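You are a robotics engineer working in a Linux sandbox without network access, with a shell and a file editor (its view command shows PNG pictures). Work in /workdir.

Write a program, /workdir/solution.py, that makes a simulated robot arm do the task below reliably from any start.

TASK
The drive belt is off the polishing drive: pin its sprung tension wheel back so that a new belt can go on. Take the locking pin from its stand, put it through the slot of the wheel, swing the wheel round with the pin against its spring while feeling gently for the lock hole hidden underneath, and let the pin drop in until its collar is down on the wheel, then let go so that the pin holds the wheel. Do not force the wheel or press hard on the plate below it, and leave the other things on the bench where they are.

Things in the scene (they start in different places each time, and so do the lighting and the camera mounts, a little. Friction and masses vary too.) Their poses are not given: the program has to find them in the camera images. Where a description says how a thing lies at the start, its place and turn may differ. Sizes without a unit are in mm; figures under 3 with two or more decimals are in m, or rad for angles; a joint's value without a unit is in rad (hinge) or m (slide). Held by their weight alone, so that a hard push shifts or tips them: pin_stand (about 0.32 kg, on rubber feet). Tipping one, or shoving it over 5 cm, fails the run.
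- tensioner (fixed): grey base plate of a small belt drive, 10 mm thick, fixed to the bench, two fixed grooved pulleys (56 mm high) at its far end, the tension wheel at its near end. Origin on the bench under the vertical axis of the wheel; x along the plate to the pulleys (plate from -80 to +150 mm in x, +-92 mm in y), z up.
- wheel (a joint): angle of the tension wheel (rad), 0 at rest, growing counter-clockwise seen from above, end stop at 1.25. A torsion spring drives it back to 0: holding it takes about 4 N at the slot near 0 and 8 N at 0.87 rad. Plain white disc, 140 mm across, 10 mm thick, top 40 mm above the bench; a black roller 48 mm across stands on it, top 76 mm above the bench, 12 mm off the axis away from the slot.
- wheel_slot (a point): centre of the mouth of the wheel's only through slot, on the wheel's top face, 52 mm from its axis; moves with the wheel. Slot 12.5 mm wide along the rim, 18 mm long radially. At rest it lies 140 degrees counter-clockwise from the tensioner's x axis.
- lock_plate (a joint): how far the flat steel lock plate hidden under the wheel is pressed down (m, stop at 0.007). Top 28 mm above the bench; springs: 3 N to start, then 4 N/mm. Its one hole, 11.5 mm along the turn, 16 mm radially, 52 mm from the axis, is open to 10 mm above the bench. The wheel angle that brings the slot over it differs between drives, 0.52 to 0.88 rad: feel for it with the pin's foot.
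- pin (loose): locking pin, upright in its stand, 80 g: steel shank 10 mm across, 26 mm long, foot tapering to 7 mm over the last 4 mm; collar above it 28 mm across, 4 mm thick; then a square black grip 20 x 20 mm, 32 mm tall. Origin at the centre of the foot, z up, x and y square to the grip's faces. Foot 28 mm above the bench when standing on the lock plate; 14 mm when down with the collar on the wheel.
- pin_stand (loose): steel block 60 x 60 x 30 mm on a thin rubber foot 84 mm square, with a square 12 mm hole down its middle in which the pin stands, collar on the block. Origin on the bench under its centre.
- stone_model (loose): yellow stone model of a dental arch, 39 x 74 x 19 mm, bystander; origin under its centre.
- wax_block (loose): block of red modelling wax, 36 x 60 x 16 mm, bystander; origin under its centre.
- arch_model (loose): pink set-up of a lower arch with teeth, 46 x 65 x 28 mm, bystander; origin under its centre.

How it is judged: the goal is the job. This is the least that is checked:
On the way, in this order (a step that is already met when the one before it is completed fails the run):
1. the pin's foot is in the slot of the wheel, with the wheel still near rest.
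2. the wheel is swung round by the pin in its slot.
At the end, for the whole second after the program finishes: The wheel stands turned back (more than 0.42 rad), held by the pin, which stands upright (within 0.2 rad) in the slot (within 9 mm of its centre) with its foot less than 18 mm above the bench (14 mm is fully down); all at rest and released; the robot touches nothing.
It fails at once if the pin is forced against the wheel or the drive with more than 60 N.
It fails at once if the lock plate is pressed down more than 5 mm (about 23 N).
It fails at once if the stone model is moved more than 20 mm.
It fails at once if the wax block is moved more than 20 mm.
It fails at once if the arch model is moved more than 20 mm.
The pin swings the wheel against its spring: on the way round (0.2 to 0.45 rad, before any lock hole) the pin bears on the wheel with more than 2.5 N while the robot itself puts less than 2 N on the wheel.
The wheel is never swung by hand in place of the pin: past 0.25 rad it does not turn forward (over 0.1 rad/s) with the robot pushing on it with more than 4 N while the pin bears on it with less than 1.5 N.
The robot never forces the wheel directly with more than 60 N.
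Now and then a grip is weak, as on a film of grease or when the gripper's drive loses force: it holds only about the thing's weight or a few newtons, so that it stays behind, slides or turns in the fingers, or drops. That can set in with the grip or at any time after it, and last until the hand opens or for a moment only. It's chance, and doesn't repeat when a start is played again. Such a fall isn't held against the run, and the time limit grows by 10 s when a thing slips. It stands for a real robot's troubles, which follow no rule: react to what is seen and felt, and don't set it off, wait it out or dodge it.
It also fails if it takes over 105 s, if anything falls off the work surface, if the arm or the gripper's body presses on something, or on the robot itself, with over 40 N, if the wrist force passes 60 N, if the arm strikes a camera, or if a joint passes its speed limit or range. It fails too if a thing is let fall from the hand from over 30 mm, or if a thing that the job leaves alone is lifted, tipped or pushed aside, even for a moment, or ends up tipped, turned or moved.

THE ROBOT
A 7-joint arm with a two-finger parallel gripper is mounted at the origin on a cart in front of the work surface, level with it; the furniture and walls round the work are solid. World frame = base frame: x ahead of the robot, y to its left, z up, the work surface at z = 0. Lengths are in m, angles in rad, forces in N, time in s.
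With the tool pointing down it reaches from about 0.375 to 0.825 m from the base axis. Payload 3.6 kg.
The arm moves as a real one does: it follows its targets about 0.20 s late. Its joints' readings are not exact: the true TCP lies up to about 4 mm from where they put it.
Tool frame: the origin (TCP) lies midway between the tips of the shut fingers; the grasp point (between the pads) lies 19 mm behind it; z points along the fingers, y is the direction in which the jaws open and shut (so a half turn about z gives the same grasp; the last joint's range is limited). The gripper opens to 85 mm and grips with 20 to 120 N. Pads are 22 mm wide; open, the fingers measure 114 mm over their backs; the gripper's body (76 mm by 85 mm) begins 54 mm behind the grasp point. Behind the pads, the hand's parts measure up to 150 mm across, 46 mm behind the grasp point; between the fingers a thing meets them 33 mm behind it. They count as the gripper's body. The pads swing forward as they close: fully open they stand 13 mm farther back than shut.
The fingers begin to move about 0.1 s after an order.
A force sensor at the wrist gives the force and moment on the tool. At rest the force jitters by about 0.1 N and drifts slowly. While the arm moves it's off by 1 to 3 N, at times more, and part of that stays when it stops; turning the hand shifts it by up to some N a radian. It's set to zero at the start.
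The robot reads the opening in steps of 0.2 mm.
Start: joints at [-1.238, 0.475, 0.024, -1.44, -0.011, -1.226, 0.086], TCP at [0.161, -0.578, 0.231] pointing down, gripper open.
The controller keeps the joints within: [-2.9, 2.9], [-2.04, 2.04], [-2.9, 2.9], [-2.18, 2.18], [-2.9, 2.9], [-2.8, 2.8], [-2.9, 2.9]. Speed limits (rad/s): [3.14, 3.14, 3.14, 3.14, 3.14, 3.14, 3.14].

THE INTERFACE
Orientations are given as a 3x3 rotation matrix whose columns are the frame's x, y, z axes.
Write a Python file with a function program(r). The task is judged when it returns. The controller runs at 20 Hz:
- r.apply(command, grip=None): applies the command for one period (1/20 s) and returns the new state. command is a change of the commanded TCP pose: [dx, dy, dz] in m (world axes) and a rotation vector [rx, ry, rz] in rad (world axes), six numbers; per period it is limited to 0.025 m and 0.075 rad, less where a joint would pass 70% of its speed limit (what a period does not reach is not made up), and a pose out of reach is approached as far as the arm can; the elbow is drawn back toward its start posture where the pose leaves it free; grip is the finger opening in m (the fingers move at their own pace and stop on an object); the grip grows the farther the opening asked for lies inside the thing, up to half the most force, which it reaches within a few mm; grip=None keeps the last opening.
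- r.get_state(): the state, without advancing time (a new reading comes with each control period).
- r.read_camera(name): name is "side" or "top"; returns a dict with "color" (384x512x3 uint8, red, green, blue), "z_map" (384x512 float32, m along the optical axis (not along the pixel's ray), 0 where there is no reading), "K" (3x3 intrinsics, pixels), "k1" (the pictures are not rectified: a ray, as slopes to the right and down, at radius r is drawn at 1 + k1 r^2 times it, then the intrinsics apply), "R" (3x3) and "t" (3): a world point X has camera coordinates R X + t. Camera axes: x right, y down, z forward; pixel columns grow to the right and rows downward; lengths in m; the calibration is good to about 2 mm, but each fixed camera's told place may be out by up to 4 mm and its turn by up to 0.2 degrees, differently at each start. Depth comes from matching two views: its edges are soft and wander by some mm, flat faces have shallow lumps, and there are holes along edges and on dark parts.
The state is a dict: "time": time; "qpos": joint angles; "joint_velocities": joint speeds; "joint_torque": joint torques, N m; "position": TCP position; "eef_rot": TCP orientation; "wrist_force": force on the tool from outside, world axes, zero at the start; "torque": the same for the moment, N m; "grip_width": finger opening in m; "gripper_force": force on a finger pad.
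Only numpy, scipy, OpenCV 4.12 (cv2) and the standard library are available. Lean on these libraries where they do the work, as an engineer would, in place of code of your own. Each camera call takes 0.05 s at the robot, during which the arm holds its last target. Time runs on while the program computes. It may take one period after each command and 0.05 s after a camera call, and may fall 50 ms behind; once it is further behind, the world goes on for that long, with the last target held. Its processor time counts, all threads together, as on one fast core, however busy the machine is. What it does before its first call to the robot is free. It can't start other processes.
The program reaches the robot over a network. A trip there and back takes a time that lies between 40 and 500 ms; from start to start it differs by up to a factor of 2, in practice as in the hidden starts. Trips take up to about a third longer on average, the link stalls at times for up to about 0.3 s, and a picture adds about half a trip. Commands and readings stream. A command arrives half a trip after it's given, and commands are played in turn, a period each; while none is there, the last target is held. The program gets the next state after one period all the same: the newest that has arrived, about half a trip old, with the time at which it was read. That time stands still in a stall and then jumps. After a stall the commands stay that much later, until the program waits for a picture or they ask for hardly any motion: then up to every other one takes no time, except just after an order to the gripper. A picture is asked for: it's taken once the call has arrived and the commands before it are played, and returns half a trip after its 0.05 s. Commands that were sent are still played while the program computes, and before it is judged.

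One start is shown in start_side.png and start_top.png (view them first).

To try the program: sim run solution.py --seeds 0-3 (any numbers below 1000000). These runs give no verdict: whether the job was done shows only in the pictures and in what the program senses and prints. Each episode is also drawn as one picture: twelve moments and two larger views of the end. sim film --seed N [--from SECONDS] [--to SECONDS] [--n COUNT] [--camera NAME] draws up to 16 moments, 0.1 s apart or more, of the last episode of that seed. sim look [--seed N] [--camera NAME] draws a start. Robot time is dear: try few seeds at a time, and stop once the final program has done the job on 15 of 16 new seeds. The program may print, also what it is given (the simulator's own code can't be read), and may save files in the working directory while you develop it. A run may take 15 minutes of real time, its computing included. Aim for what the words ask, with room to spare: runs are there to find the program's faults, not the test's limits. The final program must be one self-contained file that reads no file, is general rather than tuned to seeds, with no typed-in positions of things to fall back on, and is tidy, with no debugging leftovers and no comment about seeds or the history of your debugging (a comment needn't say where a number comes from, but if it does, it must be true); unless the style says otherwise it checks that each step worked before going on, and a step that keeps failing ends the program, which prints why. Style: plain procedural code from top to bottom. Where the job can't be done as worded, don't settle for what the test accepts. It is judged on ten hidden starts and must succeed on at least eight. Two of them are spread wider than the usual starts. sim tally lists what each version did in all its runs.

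View /workdir/start_side.png

View /workdir/start_top.png

```bash
cd /workdir; ls -la; sim --help; sim run --help; sim look --help; sim film --help; nproc; python3 -V
```

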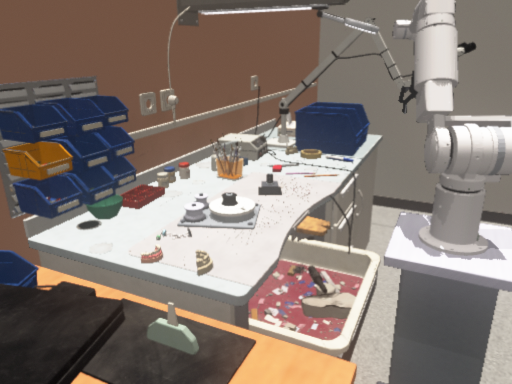

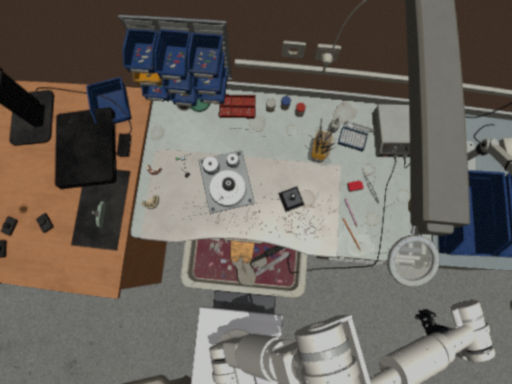

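```text
total 536
drwxr-xr-x  3 agent agent   4096 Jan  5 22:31 .
drwxr-xr-x 23 root  root    4096 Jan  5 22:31 ..
drwxr-xr-x  2 agent agent   4096 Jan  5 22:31 pics
-rw-r--r--  1 agent agent 260171 Jan  1  1970 start_side.png
-rw-r--r--  1 agent agent 271502 Jan  1  1970 start_top.png
usage: sim [-h] {run,look,film,tally} ...

positional arguments:
  {run,look,film,tally}

options:
  -h, --help            show this help message and exit
usage: sim run [-h] [--seeds SEEDS] [--film] program

positional arguments:
  program

options:
  -h, --help     show this help message and exit
  --seeds SEEDS
  --film
usage: sim look [-h] [--seed SEED] [--camera CAMERA]

options:
  -h, --help       show this help message and exit
  --seed SEED
  --camera CAMERA
usage: sim film [-h] [--seed SEED] [--from START] [--to STOP] [--n N]
                [--camera CAMERA]

options:
  -h, --help       show this help message and exit
  --seed SEED
  --from START
  --to STOP
  --n N
  --camera CAMERA
4
Python 3.13.15
```

```bash
cd /workdir; mkdir -p data; cat > grab.py <<'E'
import numpy as np, pickle, os, time
def program(r):
    s=r.get_state(); 
    d={'s':s,'top':[], 'side':[]}
    for i in range(4):
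        for c in ('top','side'):
            d[c].append(r.read_camera(c))
    print(r.get_state()['time'])
    n=time.time_ns()
    print(n)
    pickle.dump(d,open(f'data/g{n}.pkl','wb'))
E
time sim run grab.py --seeds 0-7; ls data pics
```

```text
seed 0: ran (4.22 s)
  peaks (forces smoothed over 0.04 s; joint_speed as a share of its limit): {'wrist_N': 0.01, 'joint_speed': 0.0}
  printed:
    2.8167
    1799188423570211810
seed 1: ran (5.02 s)
  peaks (forces smoothed over 0.04 s; joint_speed as a share of its limit): {'wrist_N': 0.01, 'joint_speed': 0.0}
  printed:
    3.5833
    1799188424145442091
seed 2: ran (4.25 s)
  peaks (forces smoothed over 0.04 s; joint_speed as a share of its limit): {'wrist_N': 0.01, 'joint_speed': 0.0}
  printed:
    2.85
    1799188423593884897
seed 3: ran (3.88 s)
  peaks (forces smoothed over 0.04 s; joint_speed as a share of its limit): {'wrist_N': 0.01, 'joint_speed': 0.0}
  printed:
    2.4917
    1799188423075497016
seed 4: ran (4.91 s)
  peaks (forces smoothed over 0.04 s; joint_speed as a share of its limit): {'wrist_N': 0.01, 'joint_speed': 0.0}
  printed:
    3.475
    1799188437932621953
seed 5: ran (3.98 s)
  peaks (forces smoothed over 0.04 s; joint_speed as a share of its limit): {'wrist_N': 0.01, 'joint_speed': 0.0}
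  printed:
    2.5917
    1799188436049269966
seed 6: ran (3.87 s)
  peaks (forces smoothed over 0.04 s; joint_speed as a share of its limit): {'wrist_N': 0.01, 'joint_speed': 0.0}
  printed:
    2.475
    1799188436238124041
seed 7: ran (4.23 s)
  peaks (forces smoothed over 0.04 s; joint_speed as a share of its limit): {'wrist_N': 0.01, 'joint_speed': 0.0}
  printed:
    2.825
    1799188437907231545
8 run
data:
g1799188423075497016.pkl
g1799188423570211810.pkl
g1799188423593884897.pkl
g1799188424145442091.pkl
g1799188436049269966.pkl
g1799188436238124041.pkl
g1799188437907231545.pkl
g1799188437932621953.pkl

pics:

real	0m28.098s
user	0m0.031s
sys	0m0.004s
```

```bash
cd /workdir/data; mv g*3570211810.pkl s0.pkl; mv g*4145442091.pkl s1.pkl; mv g*3593884897.pkl s2.pkl; mv g*3075497016.pkl s3.pkl; mv g*7932621953.pkl s4.pkl; mv g*6049269966.pkl s5.pkl; mv g*6238124041.pkl s6.pkl; mv g*7907231545.pkl s7.pkl; cd ..
cat > v.py <<'E'
import pickle,numpy as np,cv2
np.set_printoptions(precision=4,suppress=True)
ims=[]
for i in range(8):
    d=pickle.load(open(f'data/s{i}.pkl','rb'))
    if i<2:
        print(d['s'])
        for c in('top','side'):
            f=d[c][0];print(c,f['K'],f['k1'],f['R'],-f['R'].T@f['t'])
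            print(np.std(d[c][0]['color'].astype(float)-d[c][1]['color']), np.median(abs(d[c][0]['z_map']-d[c][1]['z_map'])))
    ims.append(d['top'][0]['color'][60:280,100:450,::-1])
cv2.imwrite('a.png',cv2.resize(np.vstack([np.hstack(ims[i:i+2]) for i in(0,2,4,6)]),None,fx=2,fy=2,interpolation=cv2.INTER_CUBIC))
E
python3 v.py; python3 -c "import matplotlib"; ls pics
```

View /workdir/a.png

```text
{'time': 0.0, 'qpos': array([-1.2397,  0.4755,  0.0265, -1.4404, -0.0114, -1.2241,  0.0845]), 'joint_velocities': array([-0.0016, -0.001 , -0.0016,  0.0006,  0.0003,  0.0028,  0.0003]), 'joint_torque': array([ -0.2006, -48.46  ,  -2.426 ,  18.9464,  -1.6746,   0.0257,
         0.008 ]), 'position': array([ 0.162 , -0.5784,  0.2311]), 'eef_rot': array([[ 0.2709, -0.9626,  0.0019],
       [-0.9626, -0.2709, -0.0011],
       [ 0.0015, -0.0015, -1.    ]]), 'wrist_force': array([0., 0., 0.]), 'torque': array([-0.002 , -0.0013, -0.003 ]), 'gripper_force': 0.0, 'grip_width': 0.085376}
top [[344.821    0.     253.3754]
 [  0.     344.821  195.265 ]
 [  0.       0.       1.    ]] -0.08846893507134268 [[-0.0027 -1.      0.0012]
 [-0.9764  0.0024 -0.2161]
 [ 0.2161 -0.0018 -0.9764]] [ 0.3105 -0.0058  1.3394]
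1.401206011233646 0.0030264258
side [[405.8205   0.     254.7731]
 [  0.     405.8205 186.8966]
 [  0.       0.       1.    ]] 0.029960742742699043 [[-0.9083 -0.418  -0.0153]
 [-0.1261  0.3086 -0.9428]
 [ 0.3988 -0.8545 -0.333 ]] [0.0434 1.1045 0.5016]
0.8797368676037124 0.0033404827
{'time': 0.0, 'qpos': array([-1.2397,  0.4756,  0.0264, -1.4404, -0.0114, -1.2241,  0.0845]), 'joint_velocities': array([-0.0013, -0.0004,  0.0015,  0.002 ,  0.0005,  0.0016,  0.0008]), 'joint_torque': array([ -0.1995, -48.4516,  -2.4219,  18.9565,  -1.6671,   0.0289,
         0.0078]), 'position': array([ 0.162 , -0.5785,  0.231 ]), 'eef_rot': array([[ 0.2709, -0.9626,  0.0019],
       [-0.9626, -0.2709, -0.0011],
       [ 0.0016, -0.0015, -1.    ]]), 'wrist_force': array([0., 0., 0.]), 'torque': array([ 0.003 , -0.0068,  0.002 ]), 'gripper_force': 0.0, 'grip_width': 0.085376}
top [[344.821    0.     253.3754]
 [  0.     344.821  195.265 ]
 [  0.       0.       1.    ]] -0.08846893507134268 [[-0.019  -0.9998  0.0044]
 [-0.9812  0.0178 -0.1921]
 [ 0.192  -0.008  -0.9814]] [ 0.3128 -0.0172  1.3366]
1.4581949377744905 0.0030530095
side [[405.8205   0.     254.7731]
 [  0.     405.8205 186.8966]
 [  0.       0.       1.    ]] 0.029960742742699043 [[-0.9152 -0.4028 -0.0082]
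 [-0.1358  0.3275 -0.935 ]
 [ 0.3794 -0.8547 -0.3544]] [0.0609 1.1097 0.5246]
0.8770386539746388 0.0033574104
Traceback (most recent call last):
  File "<string>", line 1, in <module>
    import matplotlib
ModuleNotFoundError: No module named 'matplotlib'
```

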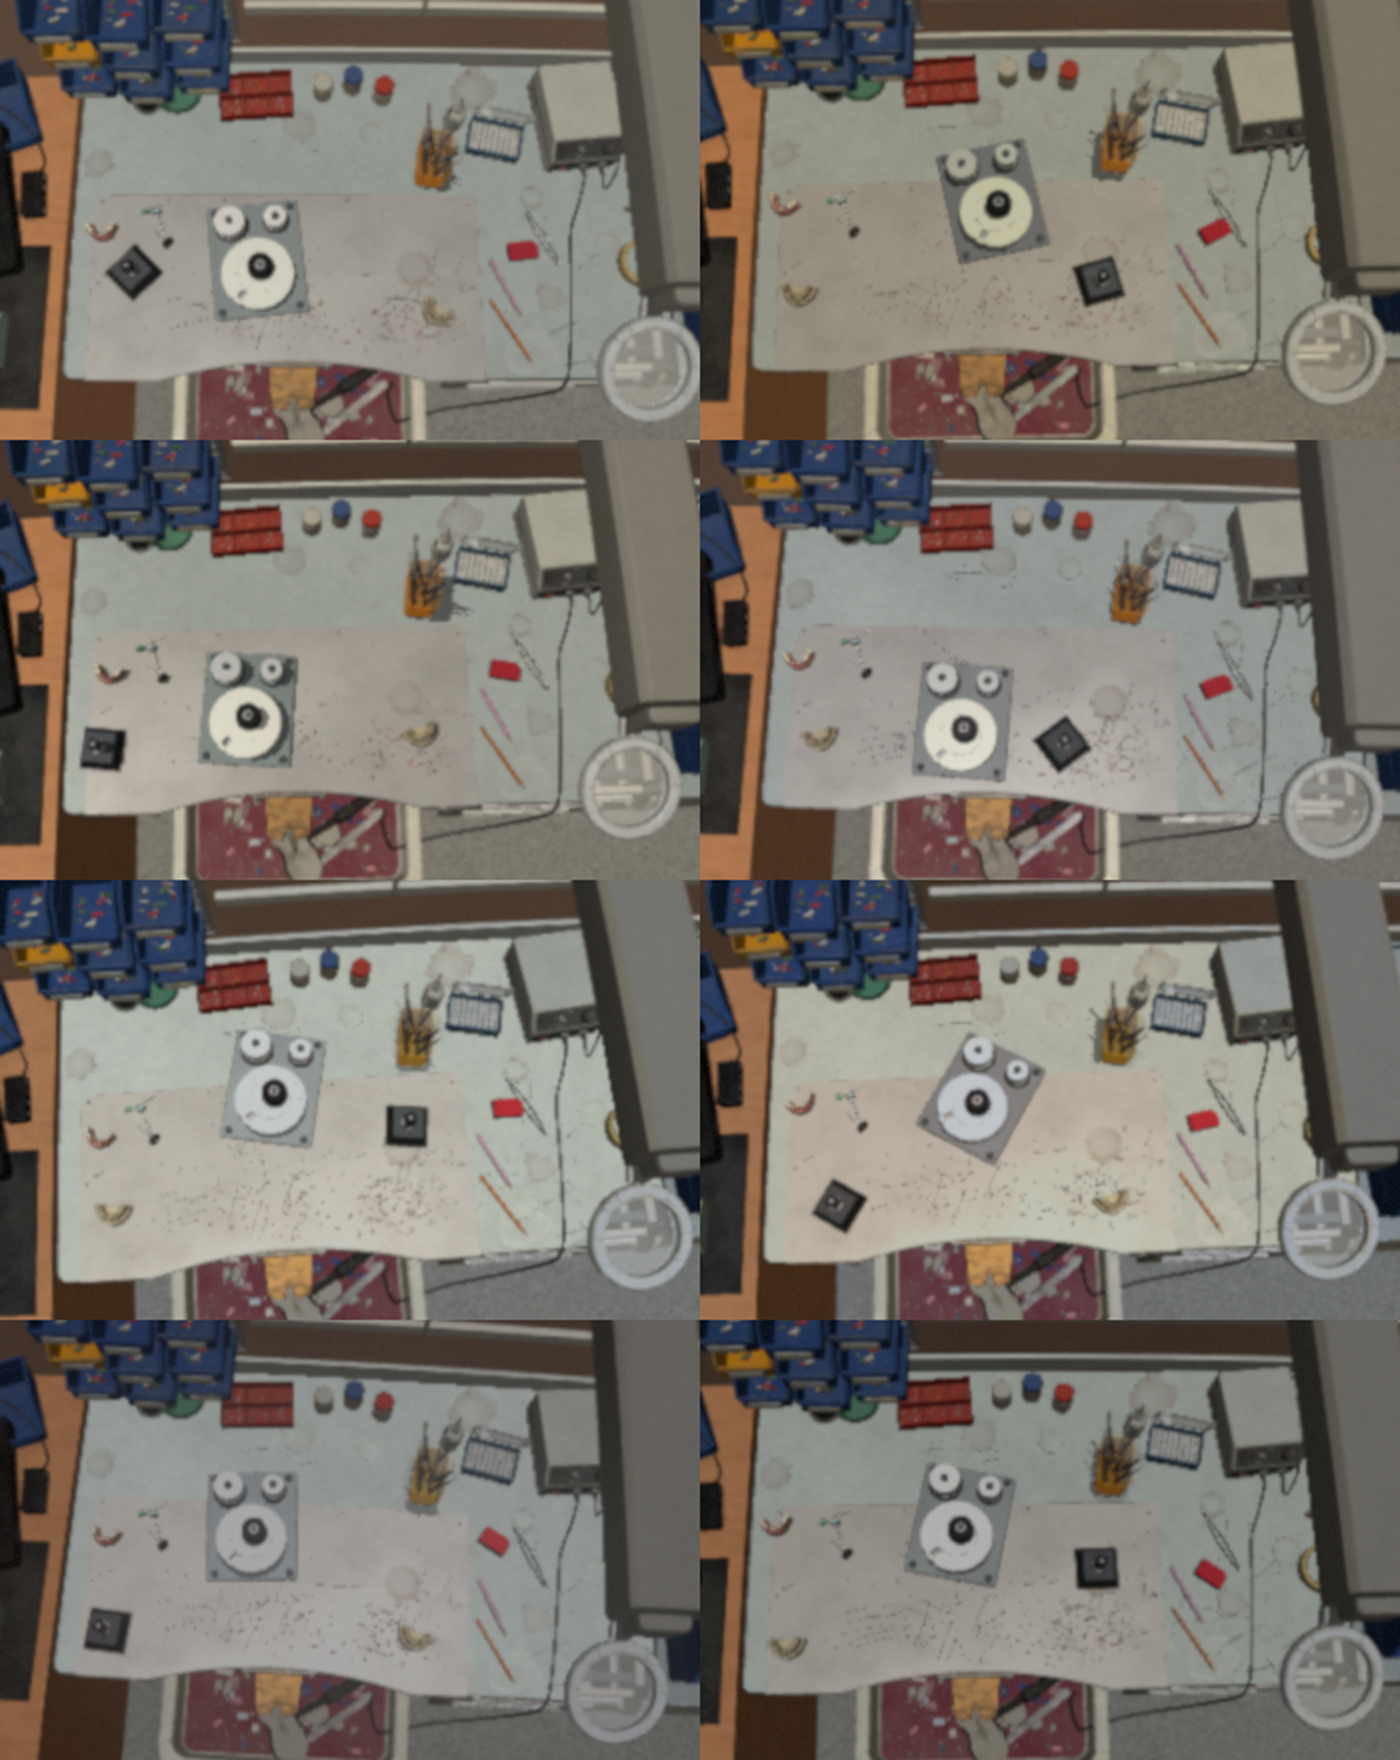

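```bash
cd /workdir; cat > lib.py <<'E'
import pickle,numpy as np,cv2
np.set_printoptions(precision=4,suppress=True,linewidth=160)
def load(i,c):
    d=pickle.load(open(f'data/s{i}.pkl','rb'))[c]
    f=dict(d[0]); f['color']=np.mean([x['color'] for x in d],0).astype(np.float32)
    z=np.array([x['z_map'] for x in d]); f['z_map']=(z.sum(0)/np.maximum((z>0).sum(0),1)).astype(np.float32)
    return f
def project(f,P):
    c=P@f['R'].T+f['t']; s=c[...,:2]/c[...,2:]
    s=s*(1+f['k1']*(s**2).sum(-1,keepdims=True))
    return s*np.diag(f['K'])[:2]+f['K'][:2,2]
def cloud(f):
    v,u=np.mgrid[:384,:512]
    d=(np.dstack([u,v])-f['K'][:2,2])/np.diag(f['K'])[:2]; s=d.copy()
    for _ in range(6): s=d/(1+f['k1']*(s**2).sum(-1,keepdims=True))
    return (np.dstack([s,np.ones(u.shape)])*f['z_map'][...,None]-f['t'])@f['R']
def ortho(f,img,c,z,half,res,it=cv2.INTER_CUBIC):
    a=np.arange(half,-half,-res); X,Y=np.meshgrid(c[0]+a,c[1]+a,indexing='ij')
    uv=project(f,np.dstack([X,Y,0*X+z])).astype(np.float32)
    return cv2.remap(img,uv[...,0],uv[...,1],it)
E
cat > v2.py <<'E'
from lib import *
W=[(258,272),(996,212),(244,722),(960,733),(270,1098),(972,1102),(250,1536),(956,1535)]
S=[(133,271),(1100,280),(102,749),(1062,744),(407,1125),(839,1204),(107,1630),(1097,1567)]
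rows=[];r2=[]
for i in range(8):
    f=load(i,'top');g=load(i,'side');P=cloud(f)
    px=lambda p:(int((p[1]%440)/2+60),int((p[0]%700)/2+100))
    def at(p):
        v,u=px(p);q=P[v-3:v+4,u-3:u+4][f['z_map'][v-3:v+4,u-3:u+4]>0];return np.median(q,0)
    w=at(W[i]);s=at(S[i]);print(w,s)
    H=cv2.applyColorMap(np.clip((P[...,2]+.01)*2500,0,255).astype(np.uint8),cv2.COLORMAP_JET)[...,::-1].astype(np.float32);H[f['z_map']==0]=0
    def side(p,h):
        u,v=project(g,p).astype(int);return cv2.resize(g['color'][v-h:v+h,u-h:u+h],(400,400),interpolation=cv2.INTER_CUBIC)
    rows.append(np.hstack([ortho(f,f['color'],w+[.03,0,0],.04,.16,.0008)[:400,:400],ortho(f,H,w+[.03,0,0],.04,.16,.0008,0)[:400,:400],side(w,55)]))
    gm=lambda x:255*(np.clip(x,0,255)/200)**.6
    r2.append(np.hstack([gm(ortho(f,f['color'],s,.03,.08,.0004)[:400,:400]),ortho(f,H,s,.03,.08,.0004,0)[:400,:400],gm(side(s*[1,1,0]+[0,0,.03],28))]))
cv2.imwrite('a.png',np.vstack(rows[:4])[...,::-1]);cv2.imwrite('b.png',np.hstack([np.vstack(r2[:4]),np.vstack(r2[4:])])[...,::-1])
E
python3 v2.py
```

View /workdir/a.png

View /workdir/b.png

```text
[0.5897 0.084  0.0655] [0.5972 0.3282 0.0417]
[ 0.6761 -0.0092  0.0647] [ 0.5419 -0.2033  0.0489]
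[0.555  0.0993 0.0739] [0.5159 0.3812 0.0407]
[0.531  0.0685 0.0692] [ 0.5161 -0.1265  0.0383]
[0.7078 0.0325 0.0594] [ 0.6416 -0.2261  0.0336]
[0.6852 0.0411 0.0652] [0.4955 0.3099 0.032 ]
[0.6722 0.0873 0.0658] [0.4739 0.355  0.0393]
[0.6815 0.0523 0.0692] [ 0.6197 -0.2146  0.0447]
[ WARN:0@0.629] global loadsave.cpp:1063 imwrite_ Unsupported depth image for selected encoder is fallbacked to CV_8U.
```

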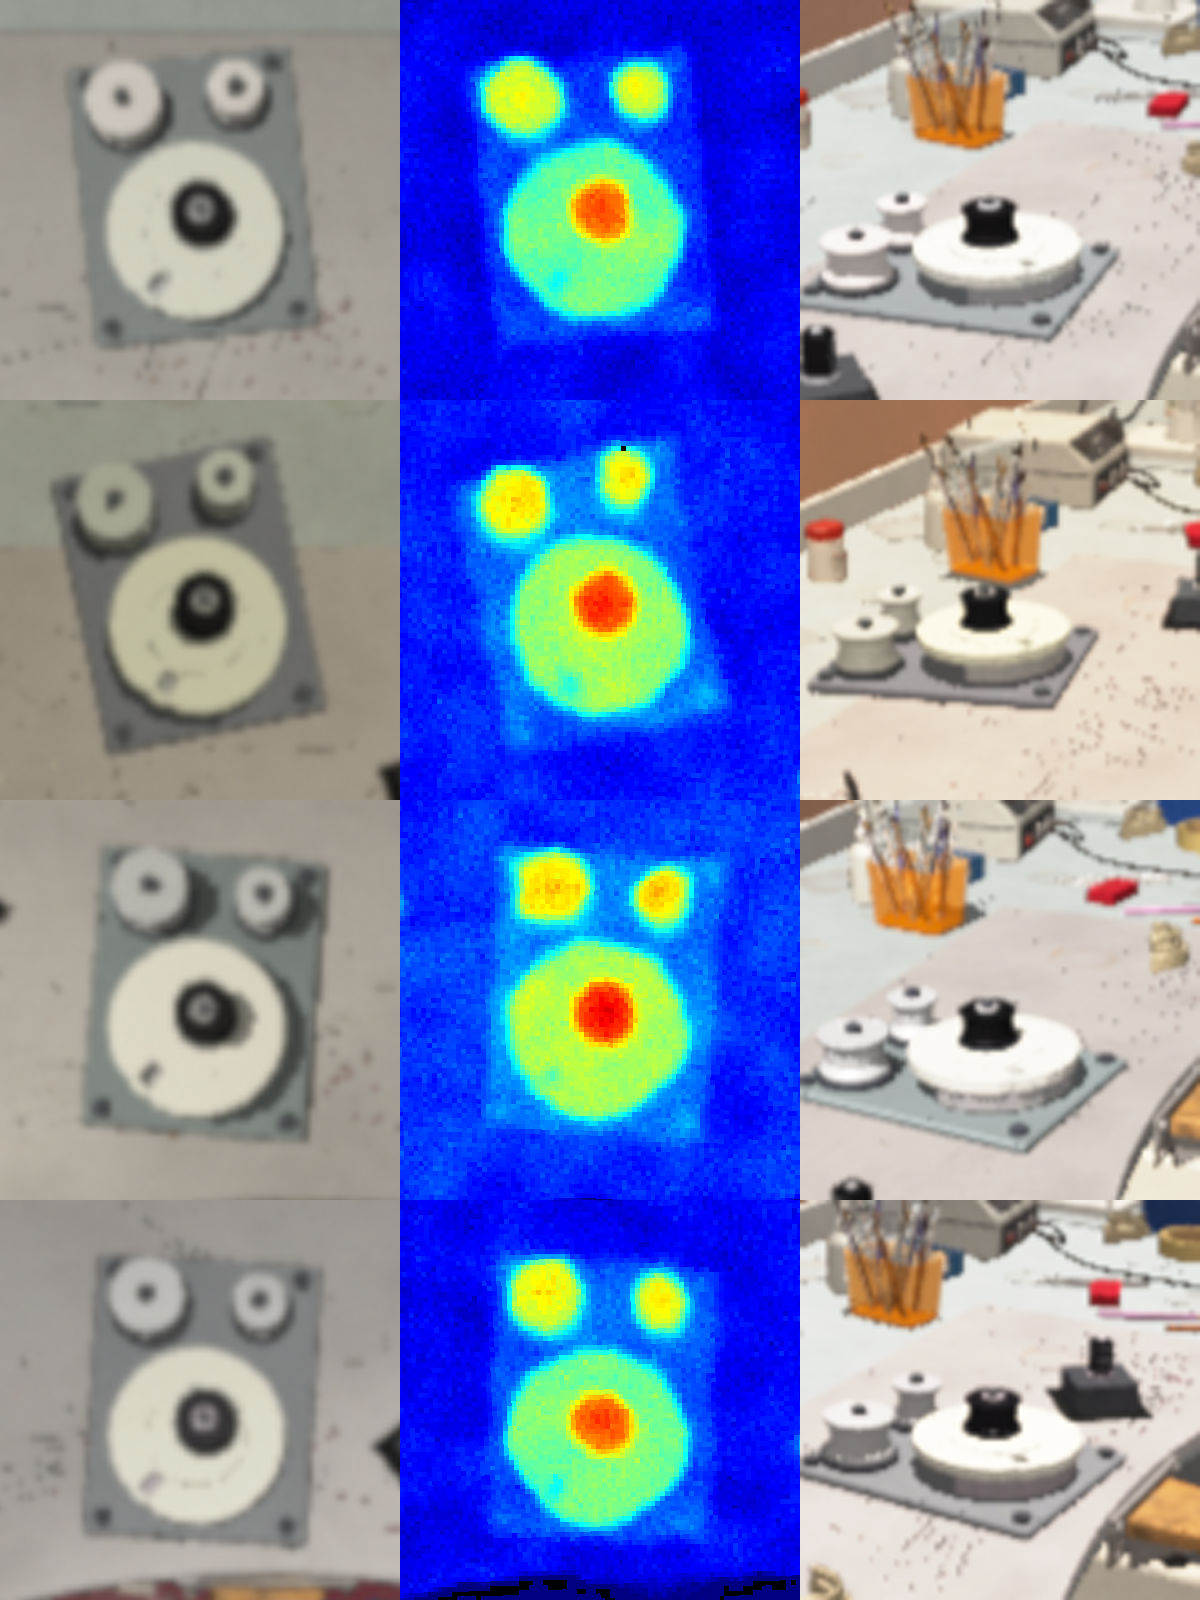

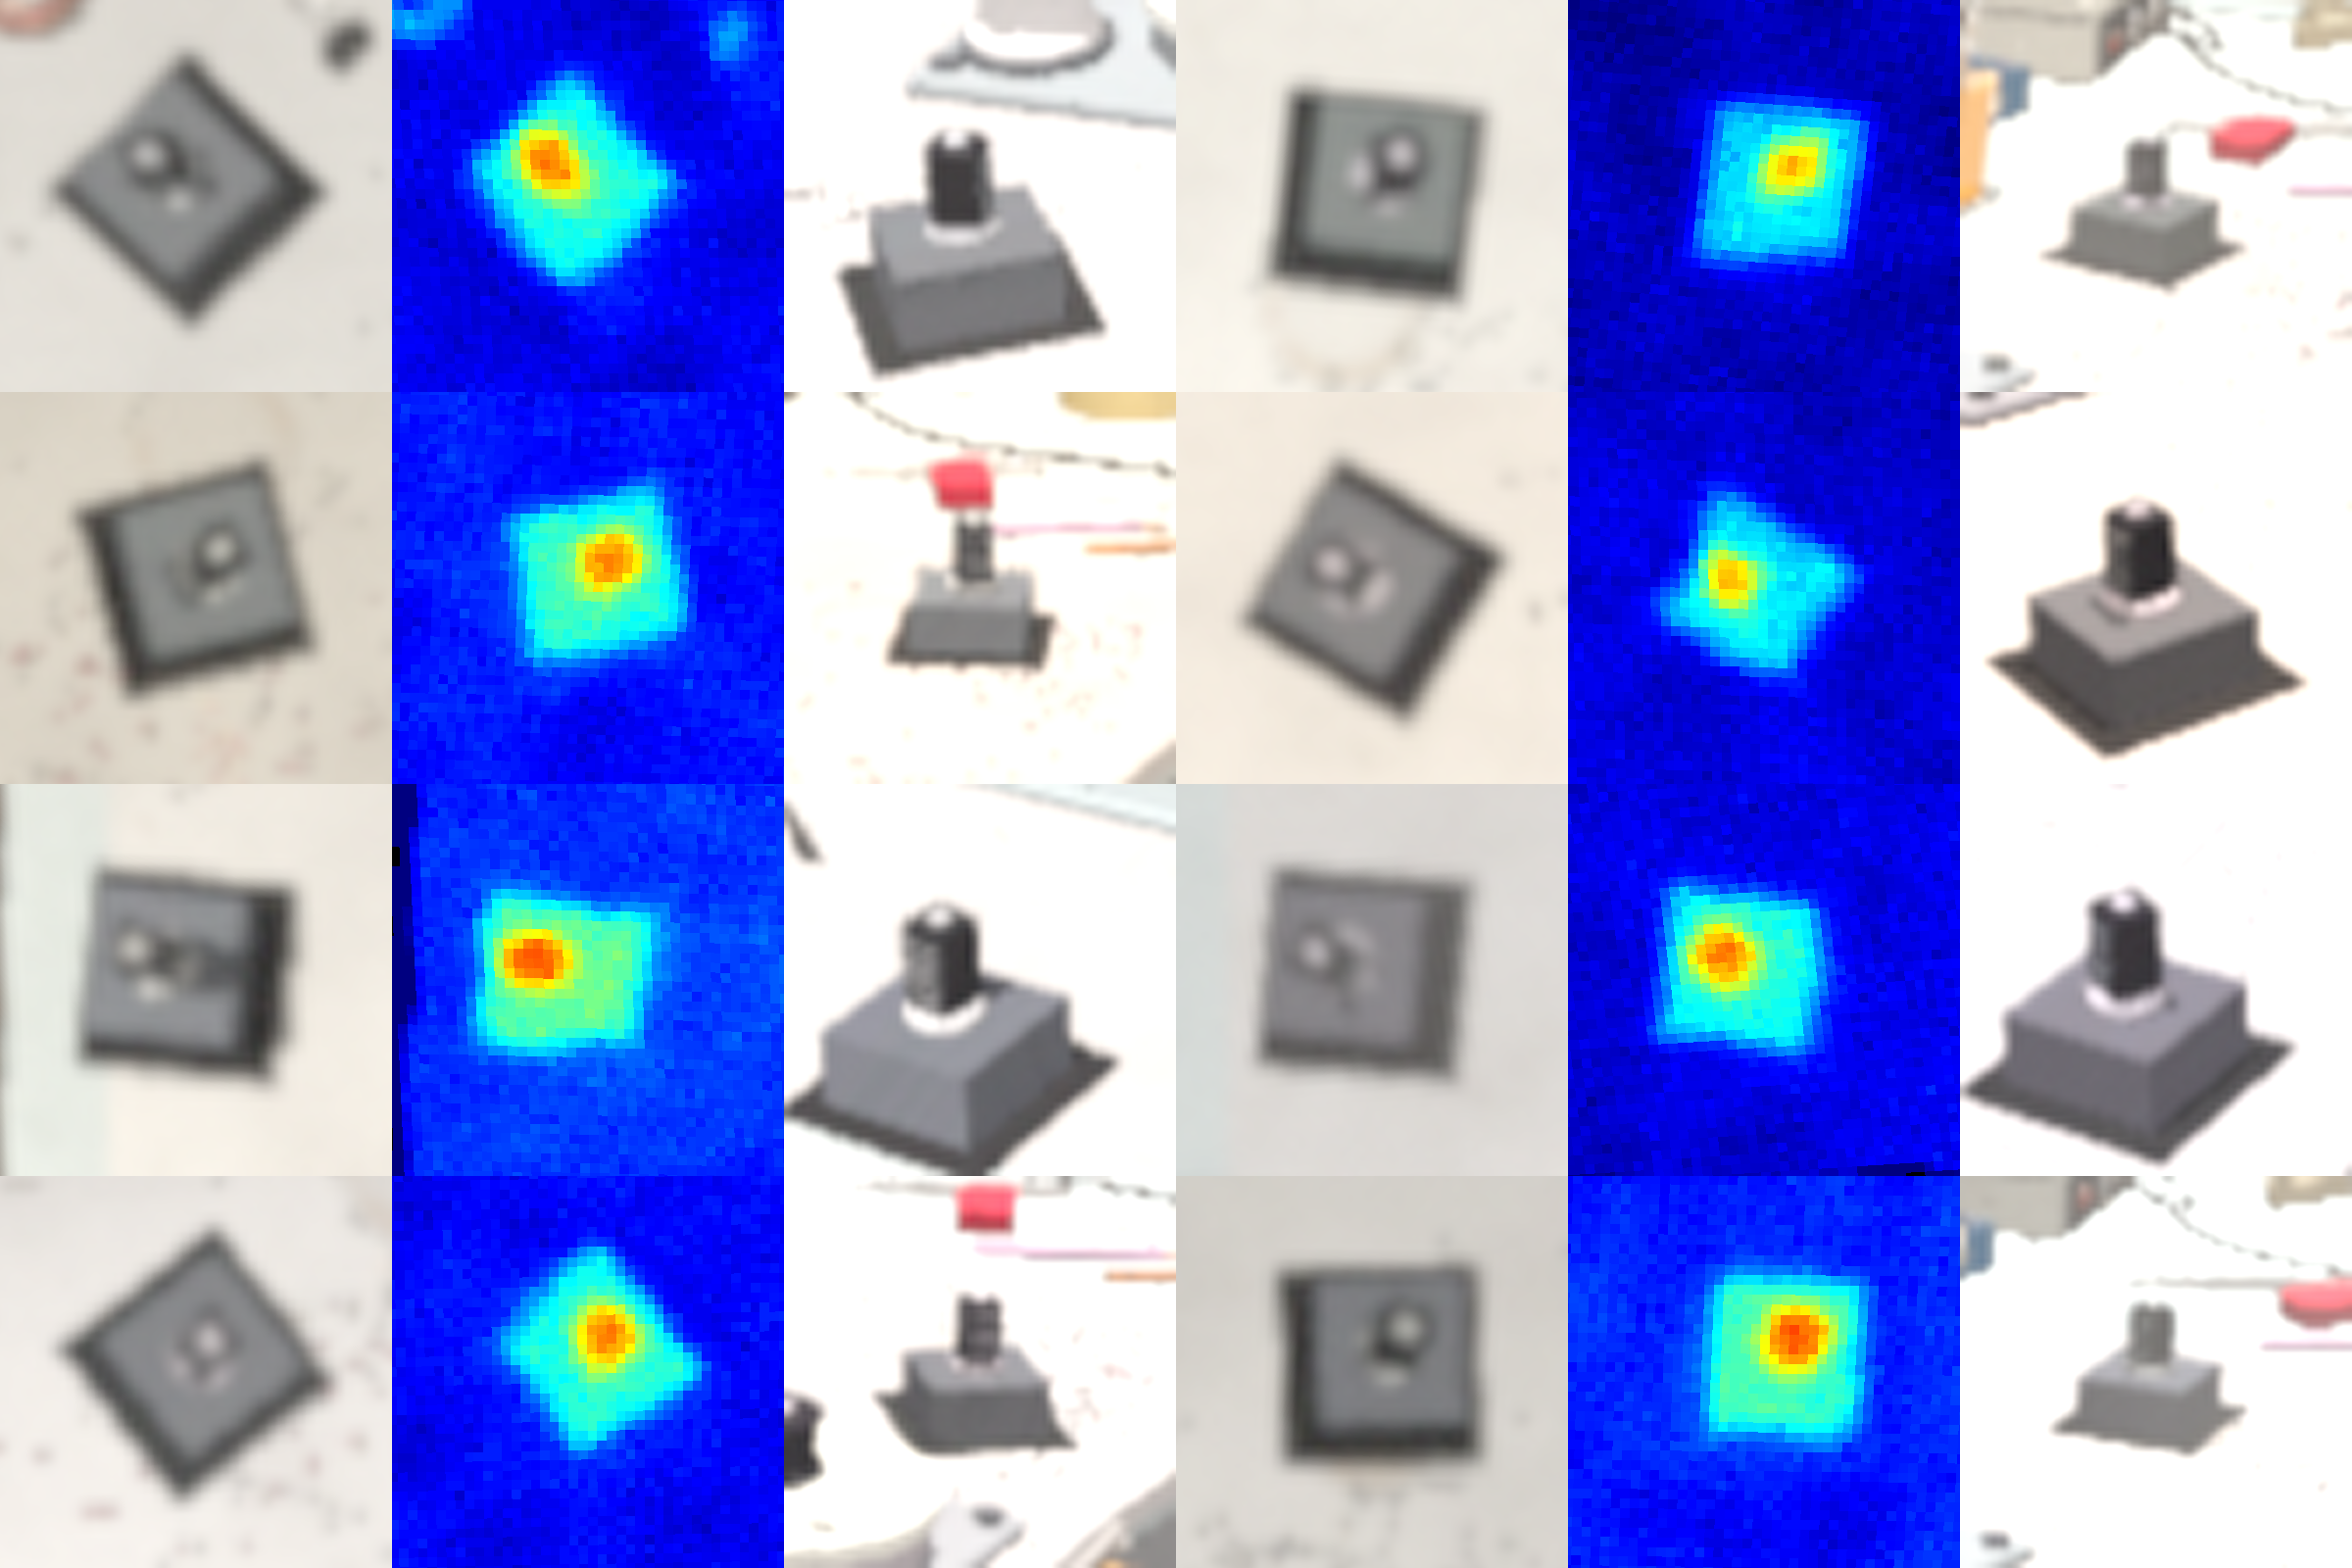

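```bash
cd /workdir; cat > v3.py <<'E'
from lib import *
out=[]
for i in (0,5):
    M=np.full((300,400),-.1)
    for c in('top','side'):
        f=load(i,c);P=cloud(f)[f['z_map']>0]
        a=((1.3-P[:,0])/.005).astype(int);b=((1-P[:,1])/.005).astype(int);k=(a>=0)&(a<300)&(b>=0)&(b<400)
        np.maximum.at(M,(a[k],b[k]),P[k,2])
    im=cv2.resize(cv2.applyColorMap(np.clip((M+.1)*255,0,255).astype(np.uint8),cv2.COLORMAP_JET),None,fx=3,fy=3,interpolation=0)
    for x in np.arange(0,1.3,.2): cv2.putText(im,'%.1f'%x,(0,int((1.3-x)*600)),0,.5,(255,255,255))
    for y in np.arange(-.8,1,.2): cv2.putText(im,'|%.1f'%y,(int((1-y)*600),890),0,.5,(255,255,255))
    out.append(im)
    P=cloud(load(i,'top'))
    print(P[245,390:440:6],P[200,435],P[130,316],P[100,435])
cv2.imwrite('a.png',np.vstack(out))
E
python3 v3.py; sim look --seed 3; sim look --seed 3 --camera foo
```

View /workdir/a.png

```text
[[ 0.4062 -0.5442 -0.0026]
 [ 0.3105 -0.0058  1.3394]
 [ 0.3651 -0.343   0.5687]
 [ 0.3653 -0.3597  0.563 ]
 [ 0.3651 -0.3737  0.5634]
 [ 0.3647 -0.3874  0.5647]
 [ 0.3646 -0.4024  0.5635]
 [ 0.3643 -0.4165  0.5641]
 [ 0.3642 -0.4324  0.5616]] [ 0.4396 -0.3544  0.7105] [ 0.8676 -0.2624  0.0424] [ 0.647  -0.3789  0.7165]
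[[ 0.3795 -0.5762 -0.0388]
 [ 0.3399 -0.3526  0.5596]
 [ 0.3398 -0.3705  0.5519]
 [ 0.339  -0.3845  0.5535]
 [ 0.3383 -0.3994  0.5533]
 [ 0.3377 -0.415   0.5518]
 [ 0.3369 -0.43    0.5516]
 [ 0.3358 -0.4418  0.5578]
 [ 0.2883 -0.0182  1.3634]] [ 0.4204 -0.3963  0.6823] [ 0.8495 -0.2883  0.0596] [ 0.6304 -0.4146  0.7153]
picture: /workdir/pics/look_1.png
refused: cameras: side, top
```

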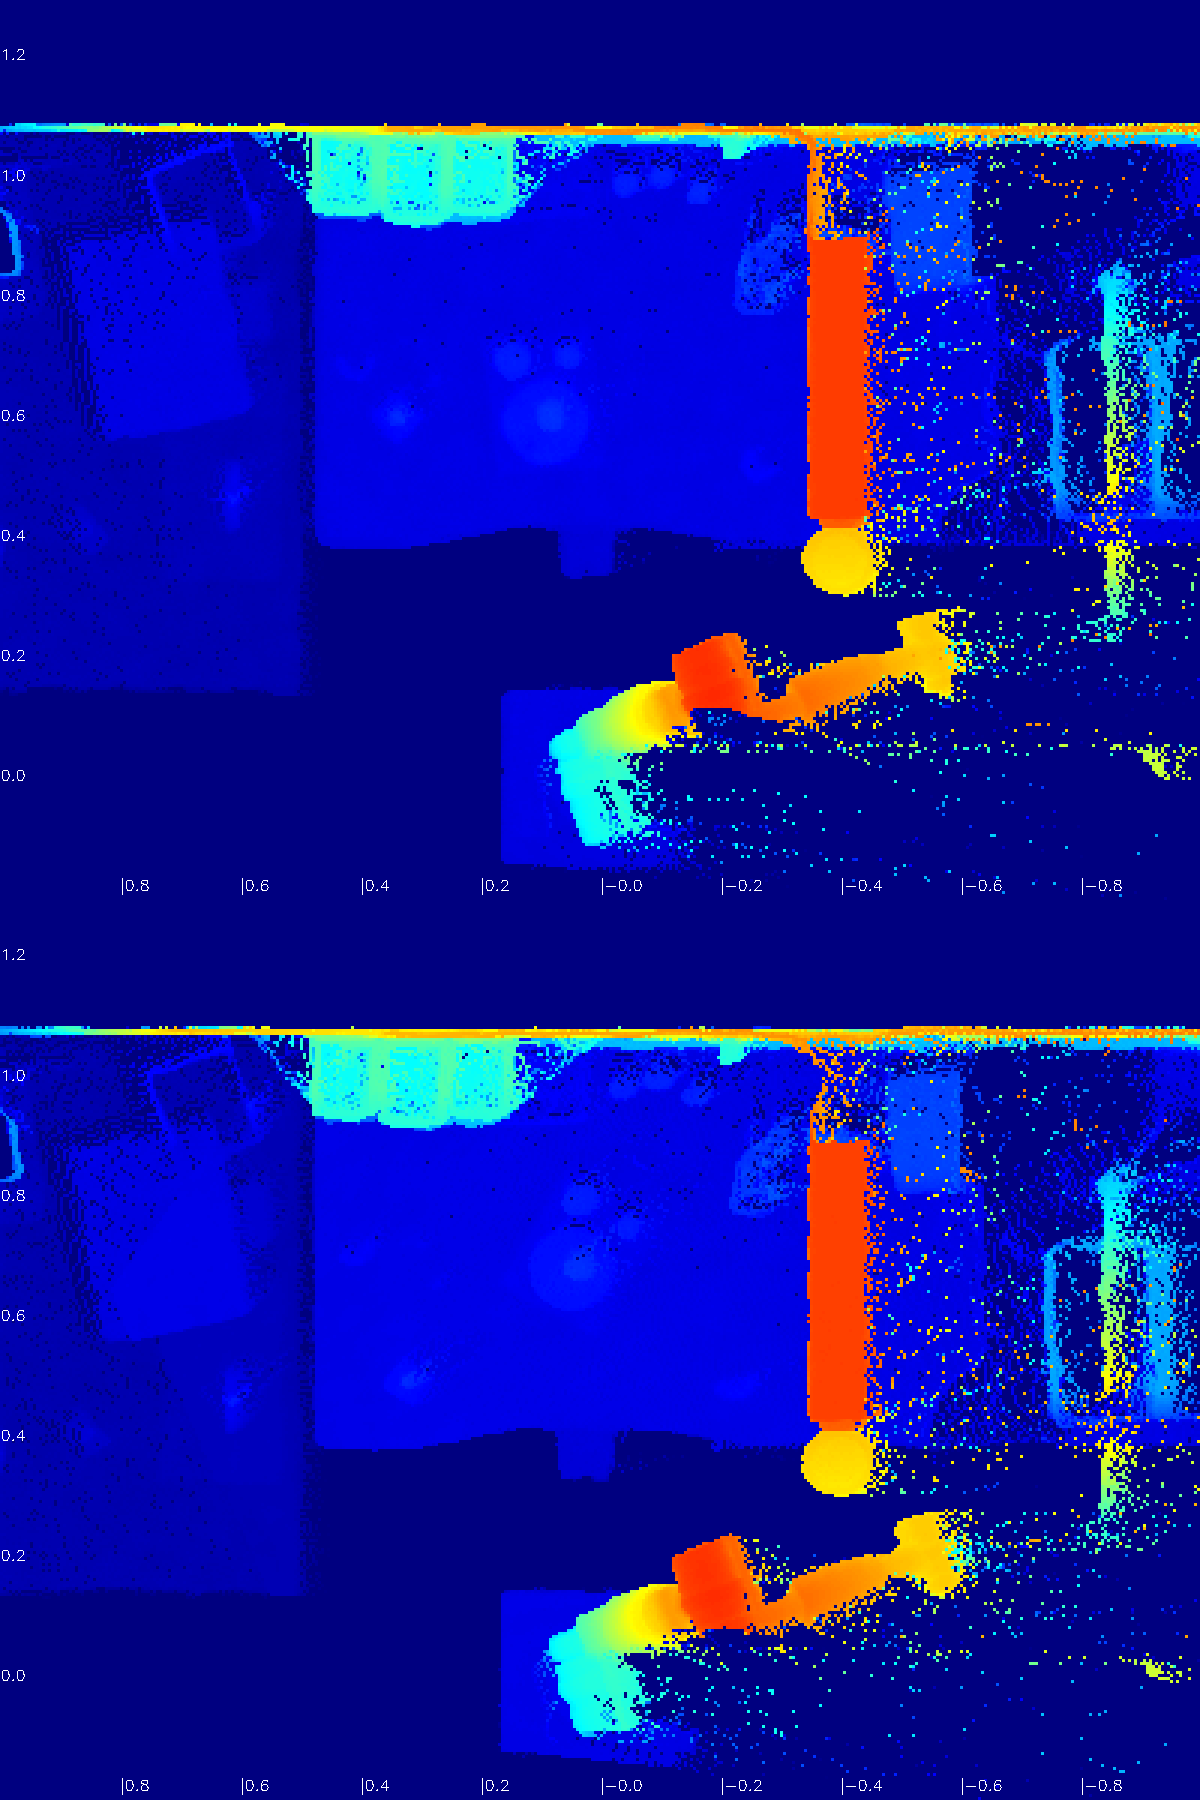

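```bash
cd /workdir; cat > vis.py <<'E'
from lib import *
from scipy import ndimage, optimize
import time
CELL=.004; X0,X1,Y0,Y1=.34,.92,-.56,.52
def unit(a): return np.stack([np.cos(a),np.sin(a)],-1)
def rot2(a): return np.array([[np.cos(a),-np.sin(a)],[np.sin(a),np.cos(a)]])
def sample(f,img,xy,z):
    uv=project(f,np.concatenate([xy,np.broadcast_to(z,xy.shape[:-1])[...,None]],-1))
    return ndimage.map_coordinates(img,[uv[...,1],uv[...,0]],order=1,mode='nearest')
def hmap(f):
    P=cloud(f)[f['z_map']>0]
    bins=[np.arange(X0,X1,CELL),np.arange(Y0,Y1,CELL)]
    P=P[P[:,2]<.15]
    n=np.histogram2d(P[:,0],P[:,1],bins)[0];s=np.histogram2d(P[:,0],P[:,1],bins,weights=P[:,2])[0]
    H=np.full(n.shape,-1.);ij=((P[:,:2]-[X0,Y0])//CELL).astype(int);k=(ij>=0).all(1)&(ij<n.shape).all(1)
    np.maximum.at(H,tuple(ij[k].T),P[k,2])
    idx=ndimage.distance_transform_edt(n==0,return_distances=False,return_indices=True)
    H=H[tuple(idx)]
    return np.clip(H-np.median(H[abs(H)<.02]),0,None).astype(np.float32)
def match(H,T,M):
    e=cv2.matchTemplate(np.pad(H,len(T)//2),T.astype(np.float32),cv2.TM_SQDIFF,mask=M.astype(np.float32))
    return np.sqrt(np.maximum(e,0)/M.sum())
def rect(x0,x1,y0,y1):
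    C=np.array([[x0,y0],[x1,y0],[x1,y1],[x0,y1]]);u=np.linspace(.1,.9,20)[:,None]
    return np.vstack([C[i]+u*(C[(i+1)%4]-C[i]) for i in range(4)]),np.repeat(unit(np.arange(-1,3)*np.pi/2),20,0)
def contrast(f,pose,pts,nrm,z,d=.003):
    R=rot2(pose[2]);p=pose[:2]+pts@R.T;n=d*nrm@R.T
    return sample(f,f['g'],p+n,z)-sample(f,f['g'],p-n,z)
def refine(cost,x,step):
    x=np.array(x);return optimize.minimize(cost,x,method='Nelder-Mead',options=dict(initial_simplex=np.vstack([x,x+np.diag(step)]),xatol=5e-5,fatol=1e-2)).x
def find(f,g):
    H=hmap(f);a=np.arange(-20,21)*CELL;rr=np.hypot(*np.meshgrid(a,a))
    G=np.dstack(np.meshgrid(X0+CELL*(.5+np.arange(H.shape[0])),Y0+CELL*(.5+np.arange(H.shape[1])),indexing='ij'))
    e=match(H,np.select([rr<.012,rr<.07],[.076,.04],.01),(rr<.012)|((rr>.038)&(rr<.08)))
    w=G.reshape(-1,2)[e.argmin()];ew=e.min();ew2=e[np.linalg.norm(G-w,axis=2)>.05].min()
    e=match(H,np.select([rr<.011,rr<.033],[.06,.03],0),(rr<.028)|((rr>.044)&(rr<.06)))
    s=G.reshape(-1,2)[e.argmin()];es=e.min();es2=e[np.linalg.norm(G-s,axis=2)>.05].min()
    print('err',np.array([ew,ew2,es,es2]))
    out=[]
    for v in(f,g):
        n=unit(np.linspace(0,2*np.pi,72,endpoint=False))
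        c=refine(lambda p:contrast(v,np.r_[p,0],.07*n,n,.04).mean(),w,[.003,.003])
        pl=rect(-.08,.15,-.092,.092);cost=lambda p:-np.tanh(contrast(v,p,*pl,.01)/40).mean()*40
        y=min(np.arange(-np.pi,np.pi,.025),key=lambda a:cost(np.r_[c,a]))
        p=refine(cost,np.r_[c,y],[.002,.002,.02])
        ft=rect(-.042,.042,-.042,.042);cost=lambda p:-contrast(v,p,*ft,.001).mean()
        y=min(np.arange(0,np.pi/2,.05),key=lambda a:-contrast(v,np.r_[s,a],*ft,.001,.008).mean())
        q=refine(cost,np.r_[s,y],[.003,.003,.05])
        out.append(np.r_[c,p,q])
        if v is f:
            o=np.dstack(np.meshgrid(*[np.arange(-.011,.0111,.0005)]*2,indexing='ij')).reshape(-1,2)
            A=p[2]+np.radians(140);I=sample(v,v['g'],c+(o+[.052,0])@rot2(A).T,.04);wt=np.clip(np.percentile(I,85)-I-5,0,None)
            I=sample(v,v['g'],q[:2]+o*.5,.066)
            print('slot',wt@o/wt.sum()*1000,'plate-wheel',(p[:2]-c)*1000,'dot',o[I.argmax()]*500,'coarse',(w-c)*1000,(s-q[:2])*1000)
    print(out[0],(out[1]-out[0])*1000)
    return out
if __name__=='__main__':
  for i in range(8):
    f=load(i,'top');g=load(i,'side')
    for v in f,g: v['g']=v['color'].mean(2)
    t=time.time();find(f,g);print(time.time()-t)
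E
python3 vis.py
```

```text
err [0.0071 0.022  0.0064 0.0107]
slot [-0.9185 -1.7944] plate-wheel [-2.3818 -1.249 ] dot [0.25 1.25] coarse [2.1082 1.1875] [ 0.151  -1.0229]
[0.5959 0.0888 0.5935 0.0876 0.111  0.6058 0.339  0.7906] [-12.0468  18.1281  -8.3292  19.199  139.8139 -10.3657   8.6472   0.1773]
0.1309516429901123
err [0.0072 0.0219 0.0043 0.0106]
slot [-1.4095 -0.4965] plate-wheel [-2.1278  0.2864] dot [0.25 1.5 ] coarse [3.6093 0.8015] [-1.2408  2.1125]
[ 0.6864 -0.0068  0.6843 -0.0065  0.2095  0.5512 -0.2081  0.2657] [  1.3812  -3.5219   4.0698  -1.4765 130.4418   3.1673  -9.7854  -6.402 ]
0.12910246849060059
err [0.0069 0.0223 0.0054 0.0105]
slot [ 0.7403 -0.9972] plate-wheel [-2.2723 -2.1528] dot [1.5 0. ] coarse [ 2.7632 -0.3347] [-5.0496 -0.3692]
[ 0.5632  0.1023  0.561   0.1002 -0.0789  0.523   0.3944  1.4575] [-9.2896 29.5356 -8.2945 27.6583 -6.1561 -2.5909  5.6572 -1.2519]
0.1311662197113037
err [0.0072 0.0219 0.0051 0.0109]
slot [ 0.6838 -0.6958] plate-wheel [-1.8661 -0.3729] dot [0.  0.5] coarse [0.5096 2.4345] [ 2.1645 -4.5896]
[ 0.5335  0.0716  0.5316  0.0712 -0.0591  0.5238 -0.1294  0.6536] [   2.2971   -0.99      6.6294  -13.879  1569.7071    2.1939   -8.4821  -22.7363]
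0.13028240203857422
err [0.0075 0.022  0.0051 0.0097]
slot [-0.8318 -2.1648] plate-wheel [-3.1949 -0.329 ] dot [1.   0.75] coarse [ 0.1592 -0.5168] [ 0.3038 -1.1777]
[ 0.7138  0.0345  0.7106  0.0342 -0.2041  0.6497 -0.2328  1.4388] [  -0.5171   12.8653    1.0244    0.6476 1565.8546    4.0725    9.4365   39.4651]
0.12921714782714844
err [0.0072 0.0216 0.0045 0.0101]
slot [-1.0473 -1.7952] plate-wheel [-2.4574  0.0097] dot [-0.25  0.25] coarse [4.8867 2.5031] [-1.6745  0.7379]
[ 0.6851  0.0435  0.6827  0.0435 -0.5245  0.4997  0.3173  1.0355] [   0.3825    5.0039   -0.3629   -1.5619 1624.7353    0.0212   -2.466   -21.6051]
0.12484335899353027
err [0.0072 0.0217 0.0058 0.0103]
slot [-2.0324 -1.6042] plate-wheel [-3.3687 -0.9473] dot [ 1.  -1.5] coarse [2.7355 0.0384] [-2.5425 -1.3095]
[0.6793 0.09   0.6759 0.089  0.0598 0.4805 0.3673 1.4957] [   -1.8381     2.8998     7.8253   -11.4418 -1532.3815     0.791     -0.2151   -20.5176]
0.1273350715637207
err [0.0071 0.0218 0.0052 0.0108]
slot [-0.9089 -1.2342] plate-wheel [-2.6063 -0.3747] dot [-1.25 -1.5 ] coarse [ 1.4244 -0.4847] [-3.5092  0.9177]
[ 0.6886  0.0545  0.686   0.0541 -0.1986  0.6295 -0.2229  0.0259] [  -0.7339    5.5545    0.1083   -9.0376 1553.8578    2.5703   -1.771    74.291 ]
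0.1257915496826172
```

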